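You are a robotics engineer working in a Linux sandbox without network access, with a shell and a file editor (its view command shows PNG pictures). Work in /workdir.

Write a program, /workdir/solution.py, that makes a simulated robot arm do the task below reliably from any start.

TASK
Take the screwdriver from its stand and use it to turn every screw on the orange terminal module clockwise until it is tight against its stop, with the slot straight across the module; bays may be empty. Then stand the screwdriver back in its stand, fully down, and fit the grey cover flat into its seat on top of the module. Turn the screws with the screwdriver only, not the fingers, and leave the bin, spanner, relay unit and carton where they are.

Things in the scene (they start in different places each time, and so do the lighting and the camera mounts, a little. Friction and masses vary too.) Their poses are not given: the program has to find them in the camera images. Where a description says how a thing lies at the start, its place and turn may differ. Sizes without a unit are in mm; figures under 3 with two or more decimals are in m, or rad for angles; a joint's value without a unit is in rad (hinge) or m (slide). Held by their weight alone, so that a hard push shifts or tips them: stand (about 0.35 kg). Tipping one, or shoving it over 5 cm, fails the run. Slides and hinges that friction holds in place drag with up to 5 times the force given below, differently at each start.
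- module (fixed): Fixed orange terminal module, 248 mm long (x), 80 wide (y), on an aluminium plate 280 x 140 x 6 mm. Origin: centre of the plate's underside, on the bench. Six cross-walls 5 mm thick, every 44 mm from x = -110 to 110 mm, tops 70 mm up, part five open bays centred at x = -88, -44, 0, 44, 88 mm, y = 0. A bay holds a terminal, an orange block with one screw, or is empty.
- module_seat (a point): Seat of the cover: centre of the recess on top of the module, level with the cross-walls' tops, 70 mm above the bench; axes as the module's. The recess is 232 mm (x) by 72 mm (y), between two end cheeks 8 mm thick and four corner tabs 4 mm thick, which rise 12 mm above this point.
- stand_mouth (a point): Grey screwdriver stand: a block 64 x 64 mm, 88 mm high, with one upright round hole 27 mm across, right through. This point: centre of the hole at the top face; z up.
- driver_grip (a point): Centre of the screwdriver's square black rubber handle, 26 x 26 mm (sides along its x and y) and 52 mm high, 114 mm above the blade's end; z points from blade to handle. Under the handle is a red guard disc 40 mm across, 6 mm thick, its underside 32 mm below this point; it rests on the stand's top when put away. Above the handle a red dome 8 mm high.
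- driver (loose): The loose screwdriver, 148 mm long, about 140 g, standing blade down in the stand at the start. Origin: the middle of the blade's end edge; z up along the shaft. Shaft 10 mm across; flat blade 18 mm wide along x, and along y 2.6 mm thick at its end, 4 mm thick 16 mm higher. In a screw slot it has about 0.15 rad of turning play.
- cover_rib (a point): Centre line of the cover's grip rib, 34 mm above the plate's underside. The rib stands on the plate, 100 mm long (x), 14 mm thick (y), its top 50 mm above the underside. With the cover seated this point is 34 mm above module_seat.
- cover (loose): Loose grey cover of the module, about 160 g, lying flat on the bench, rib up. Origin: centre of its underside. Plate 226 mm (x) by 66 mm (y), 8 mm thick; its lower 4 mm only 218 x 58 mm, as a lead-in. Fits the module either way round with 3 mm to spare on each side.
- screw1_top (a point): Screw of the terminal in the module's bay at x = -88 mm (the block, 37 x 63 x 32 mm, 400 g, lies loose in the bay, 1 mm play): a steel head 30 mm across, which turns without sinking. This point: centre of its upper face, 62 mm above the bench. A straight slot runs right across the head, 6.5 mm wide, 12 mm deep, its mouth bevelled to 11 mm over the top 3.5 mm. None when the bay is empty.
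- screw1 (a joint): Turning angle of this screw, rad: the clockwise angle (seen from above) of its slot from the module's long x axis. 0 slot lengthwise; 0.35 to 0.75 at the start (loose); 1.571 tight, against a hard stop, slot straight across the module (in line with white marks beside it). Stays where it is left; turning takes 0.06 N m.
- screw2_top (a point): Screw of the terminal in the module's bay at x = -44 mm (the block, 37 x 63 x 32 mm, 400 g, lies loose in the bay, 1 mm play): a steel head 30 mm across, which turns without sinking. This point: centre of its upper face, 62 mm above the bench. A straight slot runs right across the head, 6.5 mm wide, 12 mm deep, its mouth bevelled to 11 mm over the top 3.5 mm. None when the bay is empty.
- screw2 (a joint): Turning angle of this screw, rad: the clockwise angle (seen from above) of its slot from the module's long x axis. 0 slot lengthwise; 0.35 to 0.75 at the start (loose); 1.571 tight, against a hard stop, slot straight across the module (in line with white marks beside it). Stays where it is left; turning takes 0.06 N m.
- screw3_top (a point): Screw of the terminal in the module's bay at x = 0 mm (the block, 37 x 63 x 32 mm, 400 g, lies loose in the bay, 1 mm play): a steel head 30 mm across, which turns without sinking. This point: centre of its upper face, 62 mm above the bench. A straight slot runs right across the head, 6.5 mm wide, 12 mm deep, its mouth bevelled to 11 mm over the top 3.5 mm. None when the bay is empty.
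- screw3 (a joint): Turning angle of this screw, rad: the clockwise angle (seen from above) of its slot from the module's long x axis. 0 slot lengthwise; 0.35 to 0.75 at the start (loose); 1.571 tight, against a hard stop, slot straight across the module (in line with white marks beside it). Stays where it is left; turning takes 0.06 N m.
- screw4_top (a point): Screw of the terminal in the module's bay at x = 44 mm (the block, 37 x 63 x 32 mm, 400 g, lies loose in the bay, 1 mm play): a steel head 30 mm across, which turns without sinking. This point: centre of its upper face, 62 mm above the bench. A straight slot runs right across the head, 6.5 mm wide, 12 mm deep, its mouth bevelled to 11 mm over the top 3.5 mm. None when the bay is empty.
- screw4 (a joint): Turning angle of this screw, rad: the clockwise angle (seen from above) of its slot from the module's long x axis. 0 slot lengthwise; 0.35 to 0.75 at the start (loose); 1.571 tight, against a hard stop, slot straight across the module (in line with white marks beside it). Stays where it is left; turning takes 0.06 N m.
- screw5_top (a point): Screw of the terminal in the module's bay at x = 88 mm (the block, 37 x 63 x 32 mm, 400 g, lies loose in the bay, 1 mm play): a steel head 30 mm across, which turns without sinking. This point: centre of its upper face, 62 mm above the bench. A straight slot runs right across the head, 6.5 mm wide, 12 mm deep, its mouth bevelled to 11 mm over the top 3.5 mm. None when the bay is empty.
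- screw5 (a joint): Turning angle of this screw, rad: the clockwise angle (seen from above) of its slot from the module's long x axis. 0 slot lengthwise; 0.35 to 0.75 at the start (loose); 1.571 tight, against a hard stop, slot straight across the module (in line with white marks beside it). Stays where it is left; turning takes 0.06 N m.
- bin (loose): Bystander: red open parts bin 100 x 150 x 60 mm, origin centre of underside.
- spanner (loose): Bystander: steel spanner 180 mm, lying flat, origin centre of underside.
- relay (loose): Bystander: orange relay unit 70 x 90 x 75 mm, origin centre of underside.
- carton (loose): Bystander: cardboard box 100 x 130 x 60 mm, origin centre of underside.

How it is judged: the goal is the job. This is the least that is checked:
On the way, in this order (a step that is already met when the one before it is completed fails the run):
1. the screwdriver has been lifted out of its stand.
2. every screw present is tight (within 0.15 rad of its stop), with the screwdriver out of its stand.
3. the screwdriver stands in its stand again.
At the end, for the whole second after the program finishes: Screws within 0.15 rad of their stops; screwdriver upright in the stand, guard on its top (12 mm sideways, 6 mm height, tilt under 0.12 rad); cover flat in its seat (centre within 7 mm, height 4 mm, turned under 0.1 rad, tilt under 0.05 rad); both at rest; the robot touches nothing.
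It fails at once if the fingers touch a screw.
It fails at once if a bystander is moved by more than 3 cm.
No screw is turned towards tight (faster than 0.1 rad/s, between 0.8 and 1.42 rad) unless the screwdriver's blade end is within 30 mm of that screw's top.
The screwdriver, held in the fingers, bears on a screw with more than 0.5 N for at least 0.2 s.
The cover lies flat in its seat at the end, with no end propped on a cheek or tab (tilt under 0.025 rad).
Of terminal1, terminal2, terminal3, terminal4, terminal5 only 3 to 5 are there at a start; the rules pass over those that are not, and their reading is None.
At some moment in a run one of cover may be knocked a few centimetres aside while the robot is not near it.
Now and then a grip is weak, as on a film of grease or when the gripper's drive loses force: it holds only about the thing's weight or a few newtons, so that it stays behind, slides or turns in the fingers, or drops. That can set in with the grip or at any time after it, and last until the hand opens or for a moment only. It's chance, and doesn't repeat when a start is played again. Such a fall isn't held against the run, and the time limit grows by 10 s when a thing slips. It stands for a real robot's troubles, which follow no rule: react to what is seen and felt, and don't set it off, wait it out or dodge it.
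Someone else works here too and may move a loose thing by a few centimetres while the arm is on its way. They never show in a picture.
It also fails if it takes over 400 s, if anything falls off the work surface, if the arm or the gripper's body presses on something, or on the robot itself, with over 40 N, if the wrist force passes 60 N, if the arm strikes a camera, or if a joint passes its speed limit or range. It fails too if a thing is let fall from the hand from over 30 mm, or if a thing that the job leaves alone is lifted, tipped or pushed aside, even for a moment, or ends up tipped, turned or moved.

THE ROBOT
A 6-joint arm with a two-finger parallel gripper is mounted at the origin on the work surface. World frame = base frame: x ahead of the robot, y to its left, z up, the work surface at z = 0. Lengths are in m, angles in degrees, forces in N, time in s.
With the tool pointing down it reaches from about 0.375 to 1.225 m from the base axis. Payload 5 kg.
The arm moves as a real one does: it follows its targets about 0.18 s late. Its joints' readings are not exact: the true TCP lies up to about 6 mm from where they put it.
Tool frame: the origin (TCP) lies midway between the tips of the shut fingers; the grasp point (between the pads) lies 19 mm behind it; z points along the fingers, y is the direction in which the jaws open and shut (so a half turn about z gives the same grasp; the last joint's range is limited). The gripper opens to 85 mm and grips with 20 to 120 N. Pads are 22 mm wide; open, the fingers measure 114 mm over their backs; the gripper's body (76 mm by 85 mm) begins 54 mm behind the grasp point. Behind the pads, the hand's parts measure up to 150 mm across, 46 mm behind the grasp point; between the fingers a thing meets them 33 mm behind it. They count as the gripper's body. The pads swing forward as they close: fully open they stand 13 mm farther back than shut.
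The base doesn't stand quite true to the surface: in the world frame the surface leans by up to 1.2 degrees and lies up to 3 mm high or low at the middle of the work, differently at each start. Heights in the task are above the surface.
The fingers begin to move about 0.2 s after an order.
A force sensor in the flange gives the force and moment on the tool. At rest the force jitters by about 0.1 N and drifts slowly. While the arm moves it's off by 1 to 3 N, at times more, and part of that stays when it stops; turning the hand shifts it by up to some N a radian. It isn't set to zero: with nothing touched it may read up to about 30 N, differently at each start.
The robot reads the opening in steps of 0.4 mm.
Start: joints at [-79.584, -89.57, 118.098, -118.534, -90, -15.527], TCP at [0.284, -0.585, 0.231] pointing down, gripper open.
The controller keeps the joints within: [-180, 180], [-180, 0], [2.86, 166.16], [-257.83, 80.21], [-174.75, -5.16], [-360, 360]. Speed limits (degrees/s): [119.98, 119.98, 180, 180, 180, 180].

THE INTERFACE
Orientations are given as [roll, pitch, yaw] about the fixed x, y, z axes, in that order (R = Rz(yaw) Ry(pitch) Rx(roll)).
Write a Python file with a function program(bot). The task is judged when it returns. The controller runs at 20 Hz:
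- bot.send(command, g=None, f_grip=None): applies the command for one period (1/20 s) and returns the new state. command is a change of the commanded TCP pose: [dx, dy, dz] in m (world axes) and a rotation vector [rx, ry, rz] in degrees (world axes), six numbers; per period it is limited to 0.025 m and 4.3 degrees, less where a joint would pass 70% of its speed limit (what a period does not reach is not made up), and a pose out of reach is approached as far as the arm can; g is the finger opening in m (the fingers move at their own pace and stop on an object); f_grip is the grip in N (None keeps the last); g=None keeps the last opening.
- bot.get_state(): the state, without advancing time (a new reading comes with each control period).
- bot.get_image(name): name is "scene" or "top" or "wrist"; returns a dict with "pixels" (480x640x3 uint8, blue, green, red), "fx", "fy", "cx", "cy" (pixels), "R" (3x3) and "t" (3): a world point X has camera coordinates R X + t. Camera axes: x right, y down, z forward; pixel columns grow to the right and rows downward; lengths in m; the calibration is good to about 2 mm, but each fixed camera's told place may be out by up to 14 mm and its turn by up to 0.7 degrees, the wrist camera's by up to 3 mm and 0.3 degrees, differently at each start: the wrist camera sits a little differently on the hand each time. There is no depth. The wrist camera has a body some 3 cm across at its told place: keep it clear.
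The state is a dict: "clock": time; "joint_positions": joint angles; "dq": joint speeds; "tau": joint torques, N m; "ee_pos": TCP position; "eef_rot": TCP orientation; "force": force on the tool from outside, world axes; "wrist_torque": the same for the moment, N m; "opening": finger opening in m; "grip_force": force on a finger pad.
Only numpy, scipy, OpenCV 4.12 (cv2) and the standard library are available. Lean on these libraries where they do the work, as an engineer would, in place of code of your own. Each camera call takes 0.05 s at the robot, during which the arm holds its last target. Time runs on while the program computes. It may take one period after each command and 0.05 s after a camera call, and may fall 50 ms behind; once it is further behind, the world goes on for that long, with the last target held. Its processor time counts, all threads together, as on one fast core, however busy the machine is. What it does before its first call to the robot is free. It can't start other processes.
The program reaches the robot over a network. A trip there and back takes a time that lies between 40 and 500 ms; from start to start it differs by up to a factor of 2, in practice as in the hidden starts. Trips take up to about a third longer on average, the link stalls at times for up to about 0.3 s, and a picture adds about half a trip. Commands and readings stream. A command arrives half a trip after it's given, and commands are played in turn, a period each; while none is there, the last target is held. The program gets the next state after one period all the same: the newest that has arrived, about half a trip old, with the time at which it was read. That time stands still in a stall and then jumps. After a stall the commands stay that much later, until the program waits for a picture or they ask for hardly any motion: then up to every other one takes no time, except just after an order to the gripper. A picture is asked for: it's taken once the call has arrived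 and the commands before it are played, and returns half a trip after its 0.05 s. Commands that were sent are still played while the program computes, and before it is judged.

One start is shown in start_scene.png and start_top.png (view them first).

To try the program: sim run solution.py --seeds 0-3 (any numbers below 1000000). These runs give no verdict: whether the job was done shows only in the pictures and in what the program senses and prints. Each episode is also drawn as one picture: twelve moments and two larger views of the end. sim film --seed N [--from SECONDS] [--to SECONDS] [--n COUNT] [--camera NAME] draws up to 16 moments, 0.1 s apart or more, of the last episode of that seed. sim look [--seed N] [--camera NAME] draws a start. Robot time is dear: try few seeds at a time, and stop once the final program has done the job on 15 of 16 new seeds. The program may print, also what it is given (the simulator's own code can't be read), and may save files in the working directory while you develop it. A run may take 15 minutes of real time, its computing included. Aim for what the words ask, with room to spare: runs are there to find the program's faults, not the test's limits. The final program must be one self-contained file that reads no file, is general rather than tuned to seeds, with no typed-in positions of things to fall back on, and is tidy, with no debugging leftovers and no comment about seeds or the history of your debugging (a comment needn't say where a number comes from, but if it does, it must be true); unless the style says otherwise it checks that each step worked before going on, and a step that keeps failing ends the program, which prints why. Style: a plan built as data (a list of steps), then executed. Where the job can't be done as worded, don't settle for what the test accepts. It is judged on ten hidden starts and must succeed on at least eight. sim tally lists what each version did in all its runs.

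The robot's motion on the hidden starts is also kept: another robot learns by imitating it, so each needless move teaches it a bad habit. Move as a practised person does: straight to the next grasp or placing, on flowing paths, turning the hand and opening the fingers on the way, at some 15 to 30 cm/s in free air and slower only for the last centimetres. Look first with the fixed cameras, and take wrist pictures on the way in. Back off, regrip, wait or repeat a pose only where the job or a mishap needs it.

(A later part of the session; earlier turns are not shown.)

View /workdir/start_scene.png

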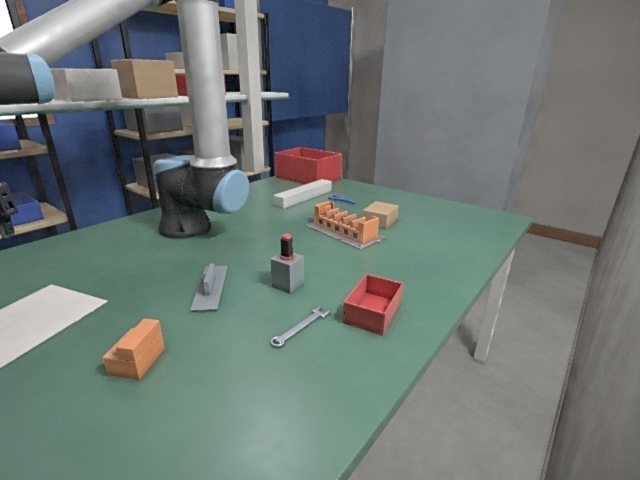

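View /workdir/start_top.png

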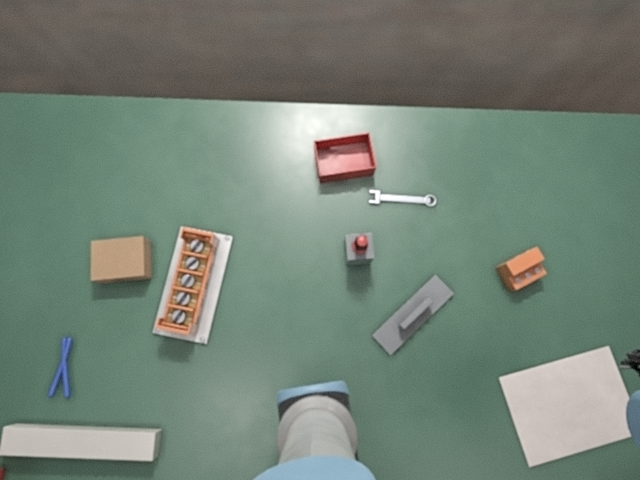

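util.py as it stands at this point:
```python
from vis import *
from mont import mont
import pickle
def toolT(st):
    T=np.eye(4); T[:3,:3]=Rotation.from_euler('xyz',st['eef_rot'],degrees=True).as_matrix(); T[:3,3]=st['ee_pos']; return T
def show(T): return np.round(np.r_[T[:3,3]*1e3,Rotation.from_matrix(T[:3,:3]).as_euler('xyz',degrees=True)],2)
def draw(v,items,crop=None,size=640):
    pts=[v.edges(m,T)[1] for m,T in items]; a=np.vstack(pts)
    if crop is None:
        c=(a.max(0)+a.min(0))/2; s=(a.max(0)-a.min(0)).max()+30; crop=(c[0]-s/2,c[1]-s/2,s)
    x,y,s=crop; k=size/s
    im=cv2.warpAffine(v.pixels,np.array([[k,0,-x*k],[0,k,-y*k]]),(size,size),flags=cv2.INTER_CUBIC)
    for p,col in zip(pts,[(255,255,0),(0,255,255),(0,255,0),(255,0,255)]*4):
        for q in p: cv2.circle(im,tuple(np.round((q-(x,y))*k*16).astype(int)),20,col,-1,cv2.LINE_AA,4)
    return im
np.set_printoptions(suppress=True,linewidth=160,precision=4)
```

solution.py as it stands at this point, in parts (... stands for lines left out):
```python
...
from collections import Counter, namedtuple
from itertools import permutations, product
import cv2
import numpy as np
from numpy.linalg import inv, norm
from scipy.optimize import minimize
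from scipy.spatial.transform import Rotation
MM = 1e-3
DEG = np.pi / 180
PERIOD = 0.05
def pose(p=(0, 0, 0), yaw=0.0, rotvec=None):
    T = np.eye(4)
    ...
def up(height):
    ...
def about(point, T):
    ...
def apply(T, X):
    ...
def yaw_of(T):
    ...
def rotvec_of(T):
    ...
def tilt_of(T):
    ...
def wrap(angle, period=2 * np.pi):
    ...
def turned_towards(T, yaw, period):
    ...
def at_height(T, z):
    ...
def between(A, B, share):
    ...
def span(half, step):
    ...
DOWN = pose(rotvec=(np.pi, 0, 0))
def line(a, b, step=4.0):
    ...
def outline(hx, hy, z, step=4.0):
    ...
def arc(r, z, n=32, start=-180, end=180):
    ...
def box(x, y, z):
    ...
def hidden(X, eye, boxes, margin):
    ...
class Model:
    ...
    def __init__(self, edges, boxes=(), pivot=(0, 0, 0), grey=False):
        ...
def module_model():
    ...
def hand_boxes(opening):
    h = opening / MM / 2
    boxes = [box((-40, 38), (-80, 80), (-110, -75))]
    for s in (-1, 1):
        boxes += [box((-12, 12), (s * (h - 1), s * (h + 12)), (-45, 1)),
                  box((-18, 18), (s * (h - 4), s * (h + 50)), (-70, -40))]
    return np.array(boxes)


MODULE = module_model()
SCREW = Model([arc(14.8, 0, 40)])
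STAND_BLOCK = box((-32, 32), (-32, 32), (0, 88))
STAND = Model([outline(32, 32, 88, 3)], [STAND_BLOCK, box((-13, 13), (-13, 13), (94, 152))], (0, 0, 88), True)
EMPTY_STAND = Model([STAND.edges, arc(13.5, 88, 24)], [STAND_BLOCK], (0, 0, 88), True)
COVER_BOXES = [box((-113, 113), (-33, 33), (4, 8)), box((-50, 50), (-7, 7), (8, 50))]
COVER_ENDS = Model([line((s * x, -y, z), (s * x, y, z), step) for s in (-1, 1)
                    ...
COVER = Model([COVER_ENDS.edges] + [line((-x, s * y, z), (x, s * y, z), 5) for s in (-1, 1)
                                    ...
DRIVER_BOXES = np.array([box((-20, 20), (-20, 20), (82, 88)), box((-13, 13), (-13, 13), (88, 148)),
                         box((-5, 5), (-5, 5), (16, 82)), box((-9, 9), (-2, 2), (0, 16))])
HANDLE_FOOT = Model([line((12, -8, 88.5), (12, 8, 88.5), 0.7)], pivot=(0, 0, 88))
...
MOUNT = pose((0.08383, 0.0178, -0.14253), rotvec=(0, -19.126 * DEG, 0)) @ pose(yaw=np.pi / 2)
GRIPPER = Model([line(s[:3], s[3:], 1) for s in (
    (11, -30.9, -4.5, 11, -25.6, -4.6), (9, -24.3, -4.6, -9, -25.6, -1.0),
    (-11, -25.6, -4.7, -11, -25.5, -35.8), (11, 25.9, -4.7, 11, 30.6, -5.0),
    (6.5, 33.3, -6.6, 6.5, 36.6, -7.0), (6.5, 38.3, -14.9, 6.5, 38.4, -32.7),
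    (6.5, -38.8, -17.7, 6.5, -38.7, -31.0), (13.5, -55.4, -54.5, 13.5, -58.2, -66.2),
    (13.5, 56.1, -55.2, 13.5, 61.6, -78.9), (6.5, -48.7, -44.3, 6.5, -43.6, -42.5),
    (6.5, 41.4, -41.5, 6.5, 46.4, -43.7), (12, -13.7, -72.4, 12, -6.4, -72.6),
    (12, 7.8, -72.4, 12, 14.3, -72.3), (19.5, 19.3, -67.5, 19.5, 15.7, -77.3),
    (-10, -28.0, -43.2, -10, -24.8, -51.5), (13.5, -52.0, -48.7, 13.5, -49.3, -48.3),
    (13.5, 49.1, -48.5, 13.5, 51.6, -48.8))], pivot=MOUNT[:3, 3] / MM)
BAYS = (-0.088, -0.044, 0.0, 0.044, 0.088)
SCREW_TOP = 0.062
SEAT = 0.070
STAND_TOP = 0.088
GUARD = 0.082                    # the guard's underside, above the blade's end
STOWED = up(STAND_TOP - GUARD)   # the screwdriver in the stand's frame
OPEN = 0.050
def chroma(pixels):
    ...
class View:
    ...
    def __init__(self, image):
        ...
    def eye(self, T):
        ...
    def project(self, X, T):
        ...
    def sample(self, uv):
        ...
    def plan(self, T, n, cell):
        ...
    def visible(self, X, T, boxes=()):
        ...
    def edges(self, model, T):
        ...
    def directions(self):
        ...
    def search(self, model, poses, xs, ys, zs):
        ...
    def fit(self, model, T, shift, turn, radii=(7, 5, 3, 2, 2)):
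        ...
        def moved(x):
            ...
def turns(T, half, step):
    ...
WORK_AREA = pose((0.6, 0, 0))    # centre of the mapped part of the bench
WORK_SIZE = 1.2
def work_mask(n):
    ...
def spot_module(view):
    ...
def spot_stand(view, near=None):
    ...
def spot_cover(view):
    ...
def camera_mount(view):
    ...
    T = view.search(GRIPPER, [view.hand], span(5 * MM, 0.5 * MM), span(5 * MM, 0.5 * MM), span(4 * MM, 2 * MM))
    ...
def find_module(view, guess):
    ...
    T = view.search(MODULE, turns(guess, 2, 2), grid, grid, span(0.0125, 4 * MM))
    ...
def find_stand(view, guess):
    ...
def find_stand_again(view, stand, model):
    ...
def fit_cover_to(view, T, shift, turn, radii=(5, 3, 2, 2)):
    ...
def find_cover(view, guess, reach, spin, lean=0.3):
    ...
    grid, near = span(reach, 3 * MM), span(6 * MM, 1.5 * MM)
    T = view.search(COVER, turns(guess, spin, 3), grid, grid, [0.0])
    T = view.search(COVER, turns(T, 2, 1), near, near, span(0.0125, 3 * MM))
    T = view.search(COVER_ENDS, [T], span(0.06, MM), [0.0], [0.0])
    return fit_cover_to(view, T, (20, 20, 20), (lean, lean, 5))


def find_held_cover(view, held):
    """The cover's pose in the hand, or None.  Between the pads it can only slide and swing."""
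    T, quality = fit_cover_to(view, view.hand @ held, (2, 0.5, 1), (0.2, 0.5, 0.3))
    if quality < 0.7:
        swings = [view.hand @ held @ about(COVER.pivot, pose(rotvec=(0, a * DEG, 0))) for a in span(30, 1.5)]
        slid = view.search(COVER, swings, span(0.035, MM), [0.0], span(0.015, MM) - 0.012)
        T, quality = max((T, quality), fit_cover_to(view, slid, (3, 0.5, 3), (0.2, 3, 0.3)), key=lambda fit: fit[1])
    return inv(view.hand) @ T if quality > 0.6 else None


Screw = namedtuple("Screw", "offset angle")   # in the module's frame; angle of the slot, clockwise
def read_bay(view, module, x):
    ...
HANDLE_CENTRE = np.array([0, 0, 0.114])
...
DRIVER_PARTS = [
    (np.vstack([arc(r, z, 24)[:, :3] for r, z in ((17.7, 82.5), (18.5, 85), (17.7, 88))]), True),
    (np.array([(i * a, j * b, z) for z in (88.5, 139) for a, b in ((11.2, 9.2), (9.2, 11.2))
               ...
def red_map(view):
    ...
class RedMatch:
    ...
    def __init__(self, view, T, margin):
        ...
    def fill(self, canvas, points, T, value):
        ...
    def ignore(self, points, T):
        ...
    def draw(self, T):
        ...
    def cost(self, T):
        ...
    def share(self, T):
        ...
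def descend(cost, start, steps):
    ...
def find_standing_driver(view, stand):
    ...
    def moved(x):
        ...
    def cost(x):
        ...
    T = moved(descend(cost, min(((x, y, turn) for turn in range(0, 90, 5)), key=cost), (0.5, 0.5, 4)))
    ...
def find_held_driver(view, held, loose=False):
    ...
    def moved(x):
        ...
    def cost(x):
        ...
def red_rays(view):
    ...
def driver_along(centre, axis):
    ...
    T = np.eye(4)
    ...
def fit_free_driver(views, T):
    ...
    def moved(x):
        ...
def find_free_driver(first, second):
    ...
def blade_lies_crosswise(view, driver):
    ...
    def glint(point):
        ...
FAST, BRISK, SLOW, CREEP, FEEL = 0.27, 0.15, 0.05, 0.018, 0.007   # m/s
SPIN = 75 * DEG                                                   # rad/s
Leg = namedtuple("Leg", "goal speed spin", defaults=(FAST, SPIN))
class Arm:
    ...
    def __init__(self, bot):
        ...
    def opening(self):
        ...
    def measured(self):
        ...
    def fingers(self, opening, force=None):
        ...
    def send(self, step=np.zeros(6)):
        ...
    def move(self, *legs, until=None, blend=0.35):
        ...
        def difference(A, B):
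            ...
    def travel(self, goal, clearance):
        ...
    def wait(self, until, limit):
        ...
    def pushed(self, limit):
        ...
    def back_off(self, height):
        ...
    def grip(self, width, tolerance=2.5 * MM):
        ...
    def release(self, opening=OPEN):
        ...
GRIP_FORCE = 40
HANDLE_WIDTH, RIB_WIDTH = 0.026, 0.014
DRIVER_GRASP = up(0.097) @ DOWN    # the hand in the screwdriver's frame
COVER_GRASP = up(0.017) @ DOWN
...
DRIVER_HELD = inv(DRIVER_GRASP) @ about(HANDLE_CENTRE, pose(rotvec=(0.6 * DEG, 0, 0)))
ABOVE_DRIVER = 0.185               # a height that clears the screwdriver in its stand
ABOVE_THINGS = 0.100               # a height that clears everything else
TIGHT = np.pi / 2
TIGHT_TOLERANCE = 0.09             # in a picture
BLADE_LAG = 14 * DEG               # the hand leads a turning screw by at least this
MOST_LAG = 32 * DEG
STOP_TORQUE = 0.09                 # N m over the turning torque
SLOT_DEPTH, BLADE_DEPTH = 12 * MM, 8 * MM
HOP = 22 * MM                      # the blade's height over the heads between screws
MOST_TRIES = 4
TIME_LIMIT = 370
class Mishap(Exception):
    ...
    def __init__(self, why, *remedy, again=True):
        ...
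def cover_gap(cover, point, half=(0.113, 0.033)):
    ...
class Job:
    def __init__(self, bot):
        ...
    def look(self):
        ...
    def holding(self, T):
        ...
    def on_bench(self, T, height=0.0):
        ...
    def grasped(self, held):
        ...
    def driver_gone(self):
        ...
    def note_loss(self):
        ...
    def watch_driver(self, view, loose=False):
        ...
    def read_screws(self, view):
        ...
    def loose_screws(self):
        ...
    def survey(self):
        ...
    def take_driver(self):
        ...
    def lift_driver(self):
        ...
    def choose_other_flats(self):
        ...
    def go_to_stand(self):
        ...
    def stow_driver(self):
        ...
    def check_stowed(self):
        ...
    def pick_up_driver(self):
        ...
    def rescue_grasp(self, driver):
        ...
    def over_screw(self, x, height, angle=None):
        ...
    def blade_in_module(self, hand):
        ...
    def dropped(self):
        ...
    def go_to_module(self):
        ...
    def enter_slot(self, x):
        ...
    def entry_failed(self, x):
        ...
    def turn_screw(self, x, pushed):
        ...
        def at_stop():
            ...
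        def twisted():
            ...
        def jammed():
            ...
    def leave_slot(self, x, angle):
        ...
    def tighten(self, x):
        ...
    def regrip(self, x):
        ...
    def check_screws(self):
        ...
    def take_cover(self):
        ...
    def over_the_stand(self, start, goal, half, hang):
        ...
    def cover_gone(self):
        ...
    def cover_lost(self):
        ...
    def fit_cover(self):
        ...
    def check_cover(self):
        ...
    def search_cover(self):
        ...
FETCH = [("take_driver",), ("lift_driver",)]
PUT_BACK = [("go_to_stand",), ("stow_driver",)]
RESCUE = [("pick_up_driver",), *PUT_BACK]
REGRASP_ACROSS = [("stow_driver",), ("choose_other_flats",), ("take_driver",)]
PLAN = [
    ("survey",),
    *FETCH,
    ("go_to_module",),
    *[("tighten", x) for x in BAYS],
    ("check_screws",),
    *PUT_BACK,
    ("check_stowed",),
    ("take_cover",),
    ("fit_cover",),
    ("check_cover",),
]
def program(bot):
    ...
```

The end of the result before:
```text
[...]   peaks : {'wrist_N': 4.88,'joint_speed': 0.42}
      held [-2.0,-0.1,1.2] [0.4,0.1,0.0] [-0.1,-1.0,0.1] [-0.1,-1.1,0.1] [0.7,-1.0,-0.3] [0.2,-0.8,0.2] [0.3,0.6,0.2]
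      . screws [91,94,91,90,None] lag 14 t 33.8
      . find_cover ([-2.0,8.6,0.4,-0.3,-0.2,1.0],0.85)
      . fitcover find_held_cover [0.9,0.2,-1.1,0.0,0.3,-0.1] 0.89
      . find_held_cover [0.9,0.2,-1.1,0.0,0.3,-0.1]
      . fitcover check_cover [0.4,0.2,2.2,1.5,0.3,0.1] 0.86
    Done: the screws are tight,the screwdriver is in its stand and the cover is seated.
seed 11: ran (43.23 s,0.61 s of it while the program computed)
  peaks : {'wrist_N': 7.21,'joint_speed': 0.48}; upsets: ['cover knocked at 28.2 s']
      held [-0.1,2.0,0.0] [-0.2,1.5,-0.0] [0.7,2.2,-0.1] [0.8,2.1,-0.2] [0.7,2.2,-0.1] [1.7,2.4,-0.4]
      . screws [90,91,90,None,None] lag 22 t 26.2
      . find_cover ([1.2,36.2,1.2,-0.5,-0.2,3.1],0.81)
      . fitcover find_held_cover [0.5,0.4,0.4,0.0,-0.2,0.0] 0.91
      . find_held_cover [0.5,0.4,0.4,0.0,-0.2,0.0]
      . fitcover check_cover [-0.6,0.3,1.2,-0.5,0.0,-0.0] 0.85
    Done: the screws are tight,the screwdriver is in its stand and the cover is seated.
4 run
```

```bash
cd /workdir; cat > t15.py <<'E'
from solution import *
import pickle,sys,glob
from util import show,draw,mont
o=[]
for sd in sys.argv[1:]:
    pics,log=pickle.load(open(f'd/r{sd}.pk','rb'))[:2]
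    v=View(pics[1][1]); v.hand=inv(MOUNT@v.E); m=camera_mount(v)
    def view(p):
        v=View(p[1]); H=v.hand=inv(MOUNT@v.E); v.E=inv(H@m); v.screens=[(H,hand_boxes(p[2]['opening']))]; return v
    v=view([p for p in pics if 'slot' in p[0]][-1]); v.screens.append((v.hand@DRIVER_HELD,DRIVER_BOXES)); M=find_module(v,spot_module(View(pics[0][1])))
    v=view([p for p in pics if 'check_cover' in p[0]][0]); seat=M@up(SEAT)
    v.screens.append((seat,np.array(COVER_BOXES))); M2,q=v.fit(MODULE,M,(1,1,1),(.2,.2,.3),(4,3,2,2)); v.screens.pop()
    print(sd,'module',show(inv(seat)@M2@up(SEAT)),round(q,2))
    v.screens.append((M,MODULE.boxes[2:]))
    for S in (seat,M2@up(SEAT)):
        T,q=fit_cover_to(v,S,(2,2,.3),(.1,.1,.5),(4,3,2,2)); print('   flat',show(inv(S)@T),round(q,2))
    for s in (-1,1):
        P=S@pose((s*.005,0,.006),rotvec=(0,-s*3*DEG,0)); U,q=fit_cover_to(v,P,(2,2,.3),(.1,.1,.5),(4,3,2,2)); print('   prop',show(inv(S)@U),round(q,2))
    o.append(draw(v,[(COVER,T)],(100,10,420),840)[:,200:600])
mont(o,5)
E
python3 t15.py 1 2 5 6 8 9 10 11 3 4
```

View /workdir/m.png

```text
1 module [ 0.16 -0.32 -0.41  0.02  0.14 -0.04] 0.99
   flat [-0.29  0.12 -0.29 -0.01 -0.01  0.15] 0.84
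   flat [-0.4   0.5  -0.18 -0.01  0.    0.19] 0.81
   prop [-3.4  -0.78  5.78  0.01  3.01  0.82] 0.46
   prop [ 6.36 -0.86  6.02 -0.01 -3.   -0.49] 0.36
2 module [-0.25 -0.35 -0.05  0.09  0.26  0.  ] 0.99
   flat [ 0.38 -0.05 -0.17 -0.02  0.01  0.04] 0.75
   flat [ 0.65  0.26 -0.12 -0.01  0.    0.09] 0.75
   prop [-5.02 -0.52  5.81  0.01  3.02  0.39] 0.2
   prop [ 2.54  0.95  5.8  -0.   -2.98  0.2 ] 0.57
5 module [ 0.15 -0.83 -0.79  0.13 -0.46 -0.18] 0.92
   flat [-0.09 -0.47  0.3  -0.01  0.02 -0.04] 0.73
   flat [-0.36  0.34  0.32 -0.01  0.04  0.02] 0.63
   prop [-2.63  0.59  5.6   0.01  2.96  0.2 ] 0.55
   prop [ 4.97  1.15  5.99 -0.04 -2.98  0.67] 0.2
6 module [-0.12 -0.02 -1.84 -0.05  0.   -0.07] 1.0
   flat [-1.02  0.2  -0.07 -0.03 -0.05  0.08] 0.7
   flat [-0.62  0.5  -0.08  0.   -0.02  0.08] 0.78
   prop [-3.83 -0.54  5.81 -0.01  3.    0.59] 0.46
   prop [ 2.46  0.33  5.78 -0.02 -3.02  0.58] 0.6
8 module [-0.55 -0.19 -0.18 -0.06  0.19 -0.04] 0.99
   flat [-0.75  0.19  0.06  0.02 -0.05  0.  ] 0.73
   flat [-0.16  0.41  0.06  0.02 -0.04  0.03] 0.69
   prop [-2.94 -0.97  5.85  0.13  3.01  0.74] 0.46
   prop [ 2.47 -1.04  5.74  0.08 -2.93 -0.28] 0.61
9 module [ 0.29  0.66 -0.07  0.18  0.21 -0.04] 0.99
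   flat [-0.37  0.5   0.06  0.02 -0.05  0.24] 0.66
   flat [-0.61 -0.09  0.05  0.01 -0.04  0.25] 0.67
   prop [-3.58  0.67  5.81 -0.05  3.02 -0.24] 0.46
   prop [ 4.86  0.27  5.94 -0.04 -3.01  0.53] 0.24
10 module [-0.25 -0.53 -1.68 -0.01 -0.23 -0.01] 1.0
   flat [-0.55 -0.6   0.24  0.03  0.03 -0.07] 0.72
   flat [-0.52 -0.25  0.11  0.03  0.   -0.35] 0.64
   prop [-5.29  0.21  5.94  0.04  2.99  0.1 ] 0.39
   prop [ 3.86  0.67  5.93 -0.02 -2.98  0.45] 0.3
11 module [-0.48 -0.   -0.16 -0.05  0.17 -0.04] 0.99
   flat [-0.52  0.52  0.15 -0.05 -0.04 -0.13] 0.81
   flat [-0.02  0.53  0.2  -0.04 -0.05 -0.08] 0.82
   prop [-5.01 -0.42  5.78  0.01  3.01  0.46] 0.2
   prop [ 2.7   0.54  5.76 -0.02 -2.97  0.33] 0.64
3 module [-0.26 -0.23 -0.39  0.05  0.27 -0.01] 1.0
   flat [-0.53  0.2  -0.14  0.03  0.01  0.11] 0.79
   flat [-0.2   0.49 -0.09  0.04  0.01  0.13] 0.78
   prop [-3.69 -0.63  5.79  0.03  3.01  0.7 ] 0.39
   prop [ 4.95  0.61  5.85 -0.06 -3.    0.62] 0.22
4 module [-0.67 -0.13 -0.68 -0.06  0.37 -0.01] 1.0
   flat [-0.81  0.03  0.11  0.02 -0.01  0.02] 0.8
   flat [-0.07  0.28  0.22  0.01 -0.04  0.02] 0.69
   prop [-2.93 -0.73  5.77  0.05  3.01  0.6 ] 0.46
   prop [ 2.62  0.16  5.72 -0.02 -2.97  0.44] 0.63
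```

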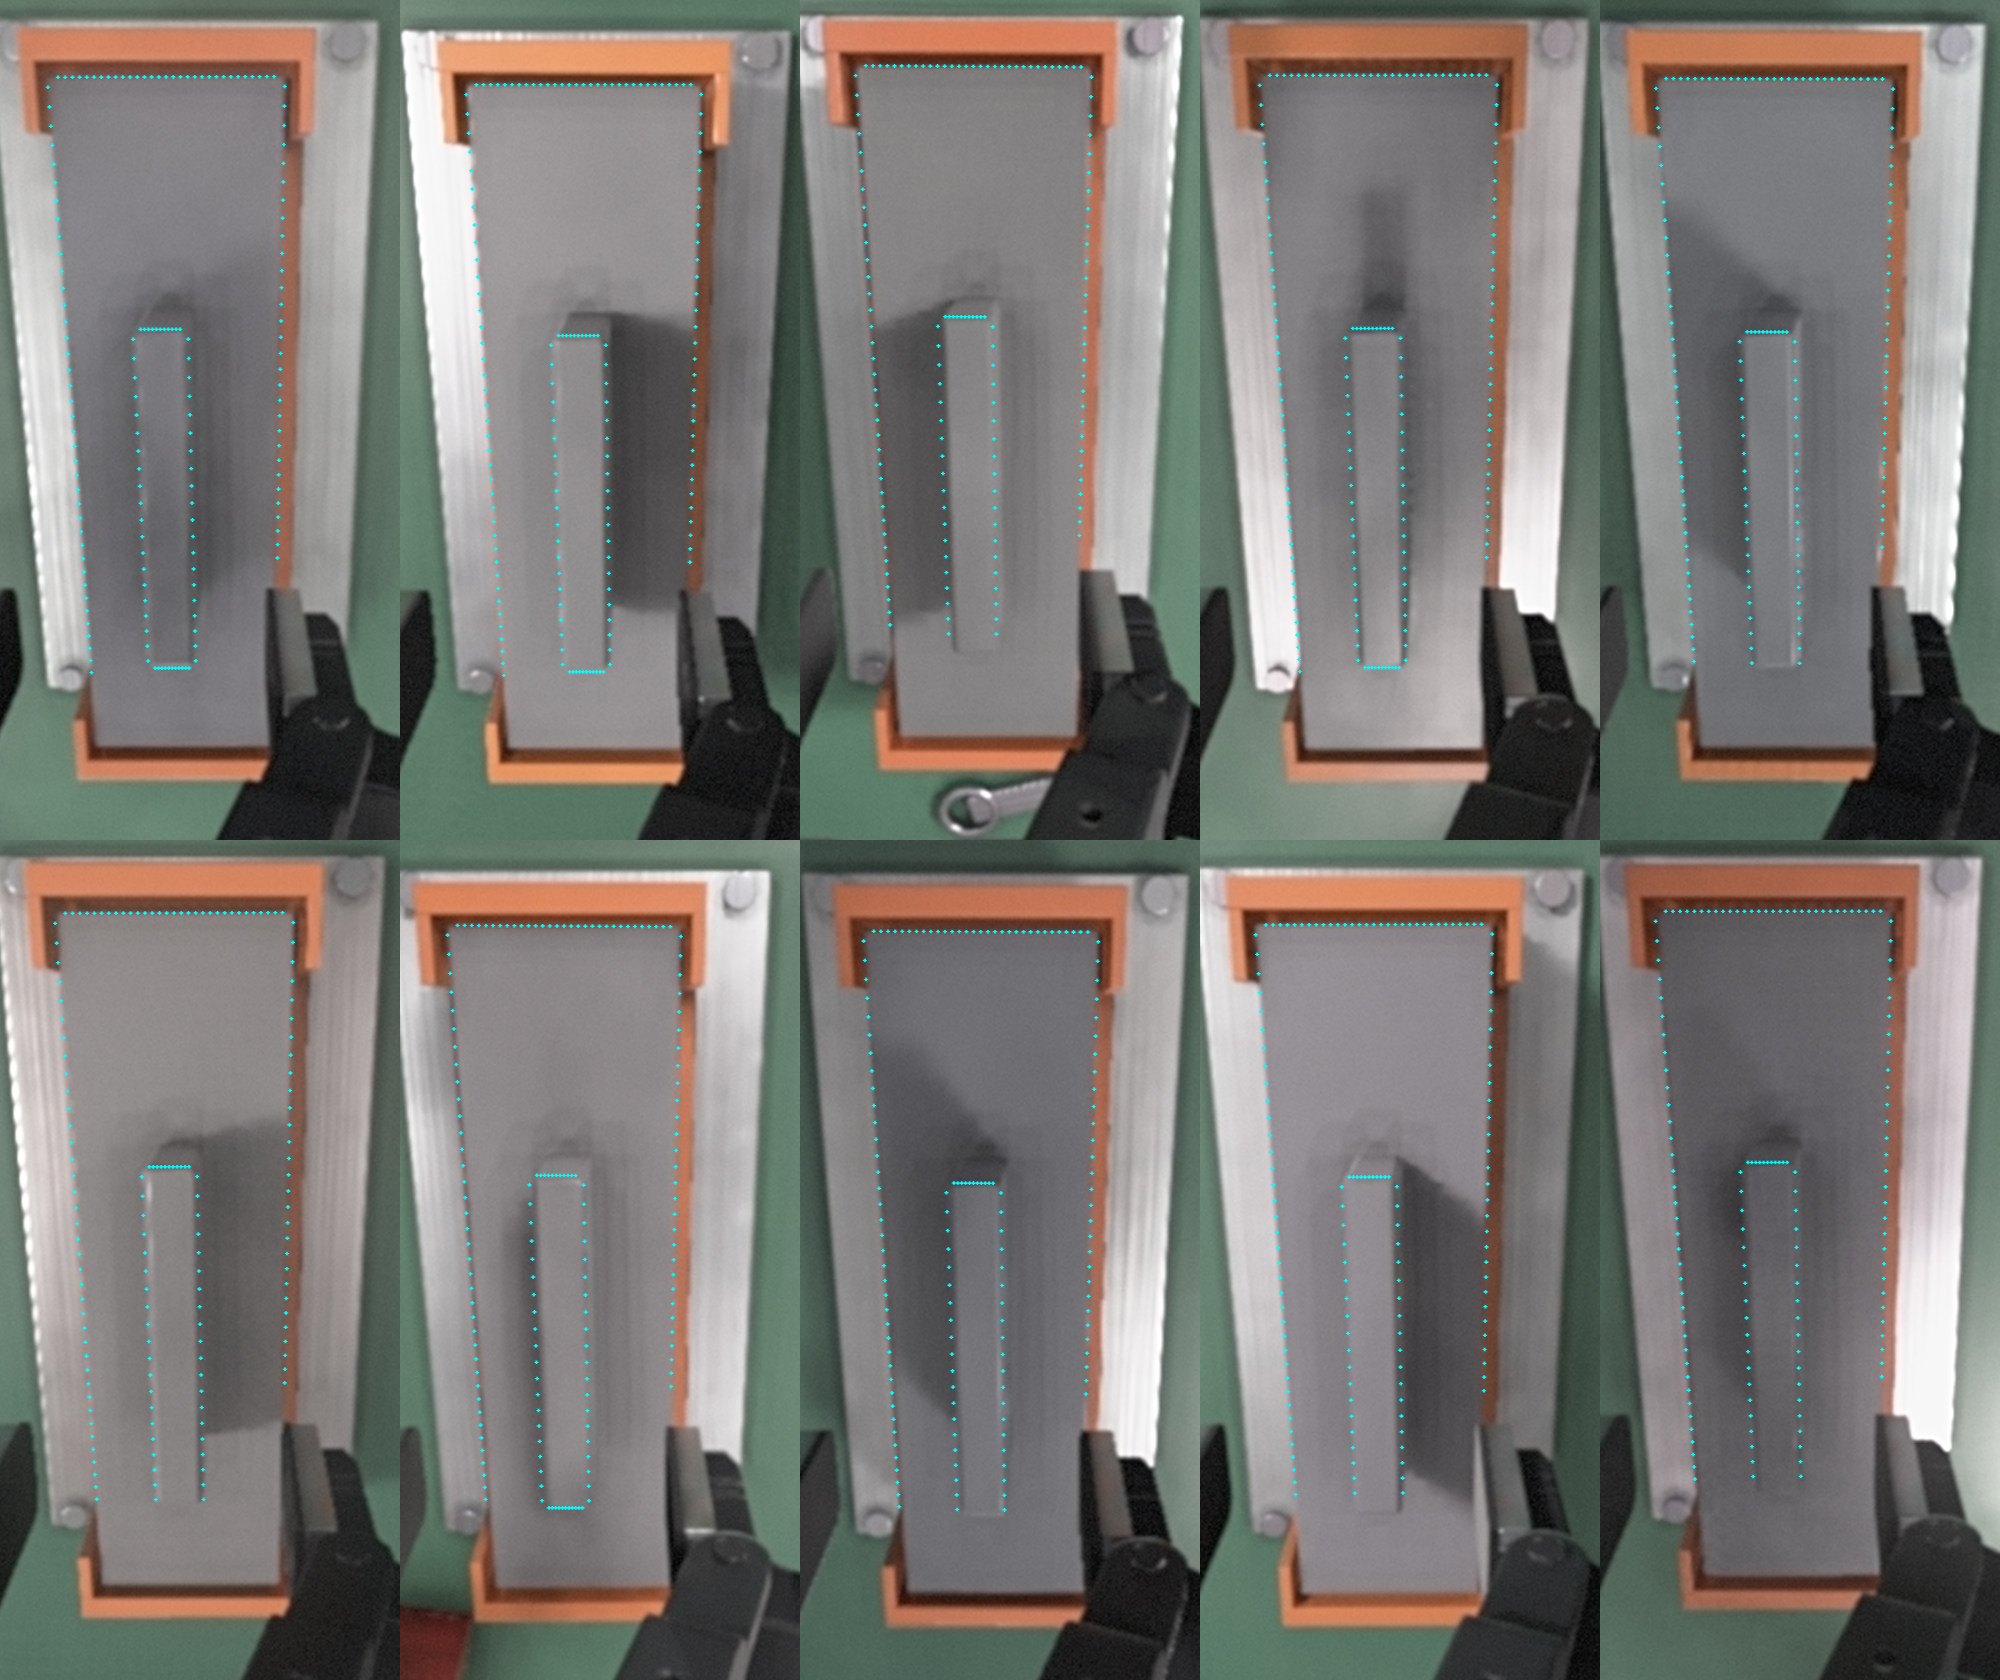

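```bash
cd /workdir; python3 - <<'E'
s=open('a_head.py').read()
s=s.replace("boxes = [box((-40, 38), (-80, 80), (-110, -75))]","boxes = [box((-40, 12), (-80, 80), (-110, -73))]")
s=s.replace("box((-18, 18), (s * (h - 4), s * (h + 50)), (-70, -40))]","box((-18, 18), (s * (h - 4), s * (h + 50)), (-70, -40)),\n                  box((-20, 20), (s * (h - 10), s * (h + 50)), (-110, -66))]")
s=s.replace('''def find_held_cover''','''def cover_is_seated(view, module):
    """A seated cover lies flat within the recess and leaves the orange rim around it in sight."""
    seat = module @ up(SEAT)
    cover, quality = fit_cover_to(view, seat, (2, 2, 1), (0.1, 0.1, 0.5), (4, 3, 2, 2))
    rims = [line((118.5 * s, -30, 82), (118.5 * s, 30, 82)) for s in (-1, 1)]
    rims += [line((102 * s, 38.5 * t, 82), (114 * s, 38.5 * t, 82), 2) for s in (-1, 1) for t in (-1, 1)]
    for rim in rims:
        X = rim[view.visible(rim[:, :3], module), :3]
        if len(X) > 3 and np.median(chroma(view.sample(view.project(X[None], module)))[1]) < 0.07:
            return False
    return quality > 0.5 and np.abs((inv(seat) @ cover)[:2, 3]).max() < 3.5 * MM


def find_held_cover''')
open('a_head.py','w').write(s)
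E
cat a_head.py a_sil.py a_job.py > solution.py; cat > t16.py <<'E'
from solution import *
import pickle,sys,glob
from util import show,draw,mont
o=[]
for sd in sys.argv[1:]:
    pics,log=pickle.load(open(f'd/r{sd}.pk','rb'))[:2]
    v=View(pics[1][1]); v.hand=inv(MOUNT@v.E); m=camera_mount(v)
    def view(p):
        v=View(p[1]); H=v.hand=inv(MOUNT@v.E); v.E=inv(H@m); v.screens=[(H,hand_boxes(p[2]['opening']))]; return v
    v=view([p for p in pics if 'slot' in p[0]][-1]); v.screens.append((v.hand@DRIVER_HELD,DRIVER_BOXES)); M=find_module(v,spot_module(View(pics[0][1])))
    v=view([p for p in pics if 'check_cover' in p[0]][0]); seat=M@up(SEAT)
    rims = [line((118.5 * s, -30, 82), (118.5 * s, 30, 82)) for s in (-1, 1)]+[line((102 * s, 38.5 * t, 82), (114 * s, 38.5 * t, 82), 2) for s in (-1, 1) for t in (-1, 1)]
    T,q=fit_cover_to(v, seat, (2, 2, 1), (0.1, 0.1, 0.5), (4, 3, 2, 2))
    U,q2=find_cover(v,seat@up(.006),.095,30,3)
    print(sd,cover_is_seated(v,M),show(inv(seat)@T),round(q,2),np.round([np.median(chroma(v.sample(v.project(r[None,:,:3],M)))[1]) if v.visible(r[:,:3],M).sum()>3 else 9 for r in rims],2),show(inv(seat)@U),round(q2,2))
    if sd in('5','6'):
        for p in pics:
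            if 'fit_cover' in p[0]: o.append(p[1]['pixels']); print(p[2]['opening'])
mont(o,3)
E
python3 t16.py 1 2 5 6 8 9 10 11 3 4
```

View /workdir/m.png

```text
1 True [-0.25  0.25 -0.67 -0.01  0.02  0.07] 0.85 [0.17 0.17 9.   0.12 0.15 0.13] [ 0.09  0.42 -2.2  -0.12  1.12  0.2 ] 0.85
2 True [ 0.42  0.04 -0.6  -0.02  0.02  0.  ] 0.78 [0.16 0.15 9.   0.12 0.14 0.08] [ 0.31 -0.05 -0.07 -1.22 -0.31 -0.08] 0.77
5 True [-0.14 -0.31  0.06 -0.01  0.09  0.09] 0.72 [0.19 0.18 0.15 0.13 0.16 9.  ] [-0.12 -0.46  0.2  -2.16  0.43  0.07] 0.89
0.013715999999999999
0.013715999999999999
6 True [-0.94  0.3  -0.64 -0.02 -0.03  0.05] 0.74 [0.1  0.17 9.   0.11 0.15 0.14] [-1.02  0.25 -0.22  1.77 -0.4   0.02] 0.8
0.013715999999999999
0.012954
0.013715999999999999
0.012954
8 True [-0.66  0.23 -0.49  0.03 -0.04  0.  ] 0.76 [0.15 0.17 9.   0.13 0.14 0.14] [-0.73  0.3  -0.24  1.38 -0.36 -0.02] 0.92
9 True [-0.33  0.63 -0.14  0.02 -0.06  0.15] 0.71 [0.16 0.17 9.   0.14 0.15 0.15] [-0.42  0.72  0.44 -0.9  -0.45  0.06] 0.73
10 True [-0.61 -0.19  0.02 -0.02  0.08  0.2 ] 0.66 [0.18 0.18 0.16 0.13 0.16 9.  ] [-0.56 -0.39  0.44 -1.88  0.47  0.1 ] 0.88
11 True [-0.5   0.43  0.17 -0.05 -0.05 -0.04] 0.82 [0.17 0.19 9.   0.15 0.16 0.16] [-0.5   0.3   0.29  1.55 -0.21  0.11] 0.92
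3 True [-0.52  0.27 -0.27  0.04  0.04  0.07] 0.77 [0.18 0.17 9.   0.14 0.16 0.13] [-0.44  0.32 -0.53 -1.49  0.43  0.03] 0.77
4 True [-0.76 -0.01 -0.24  0.01 -0.06  0.1 ] 0.75 [0.15 0.18 9.   0.13 0.16 0.15] [ 9.81 -3.02 14.76  0.02 -1.31 -0.21] 0.69
```

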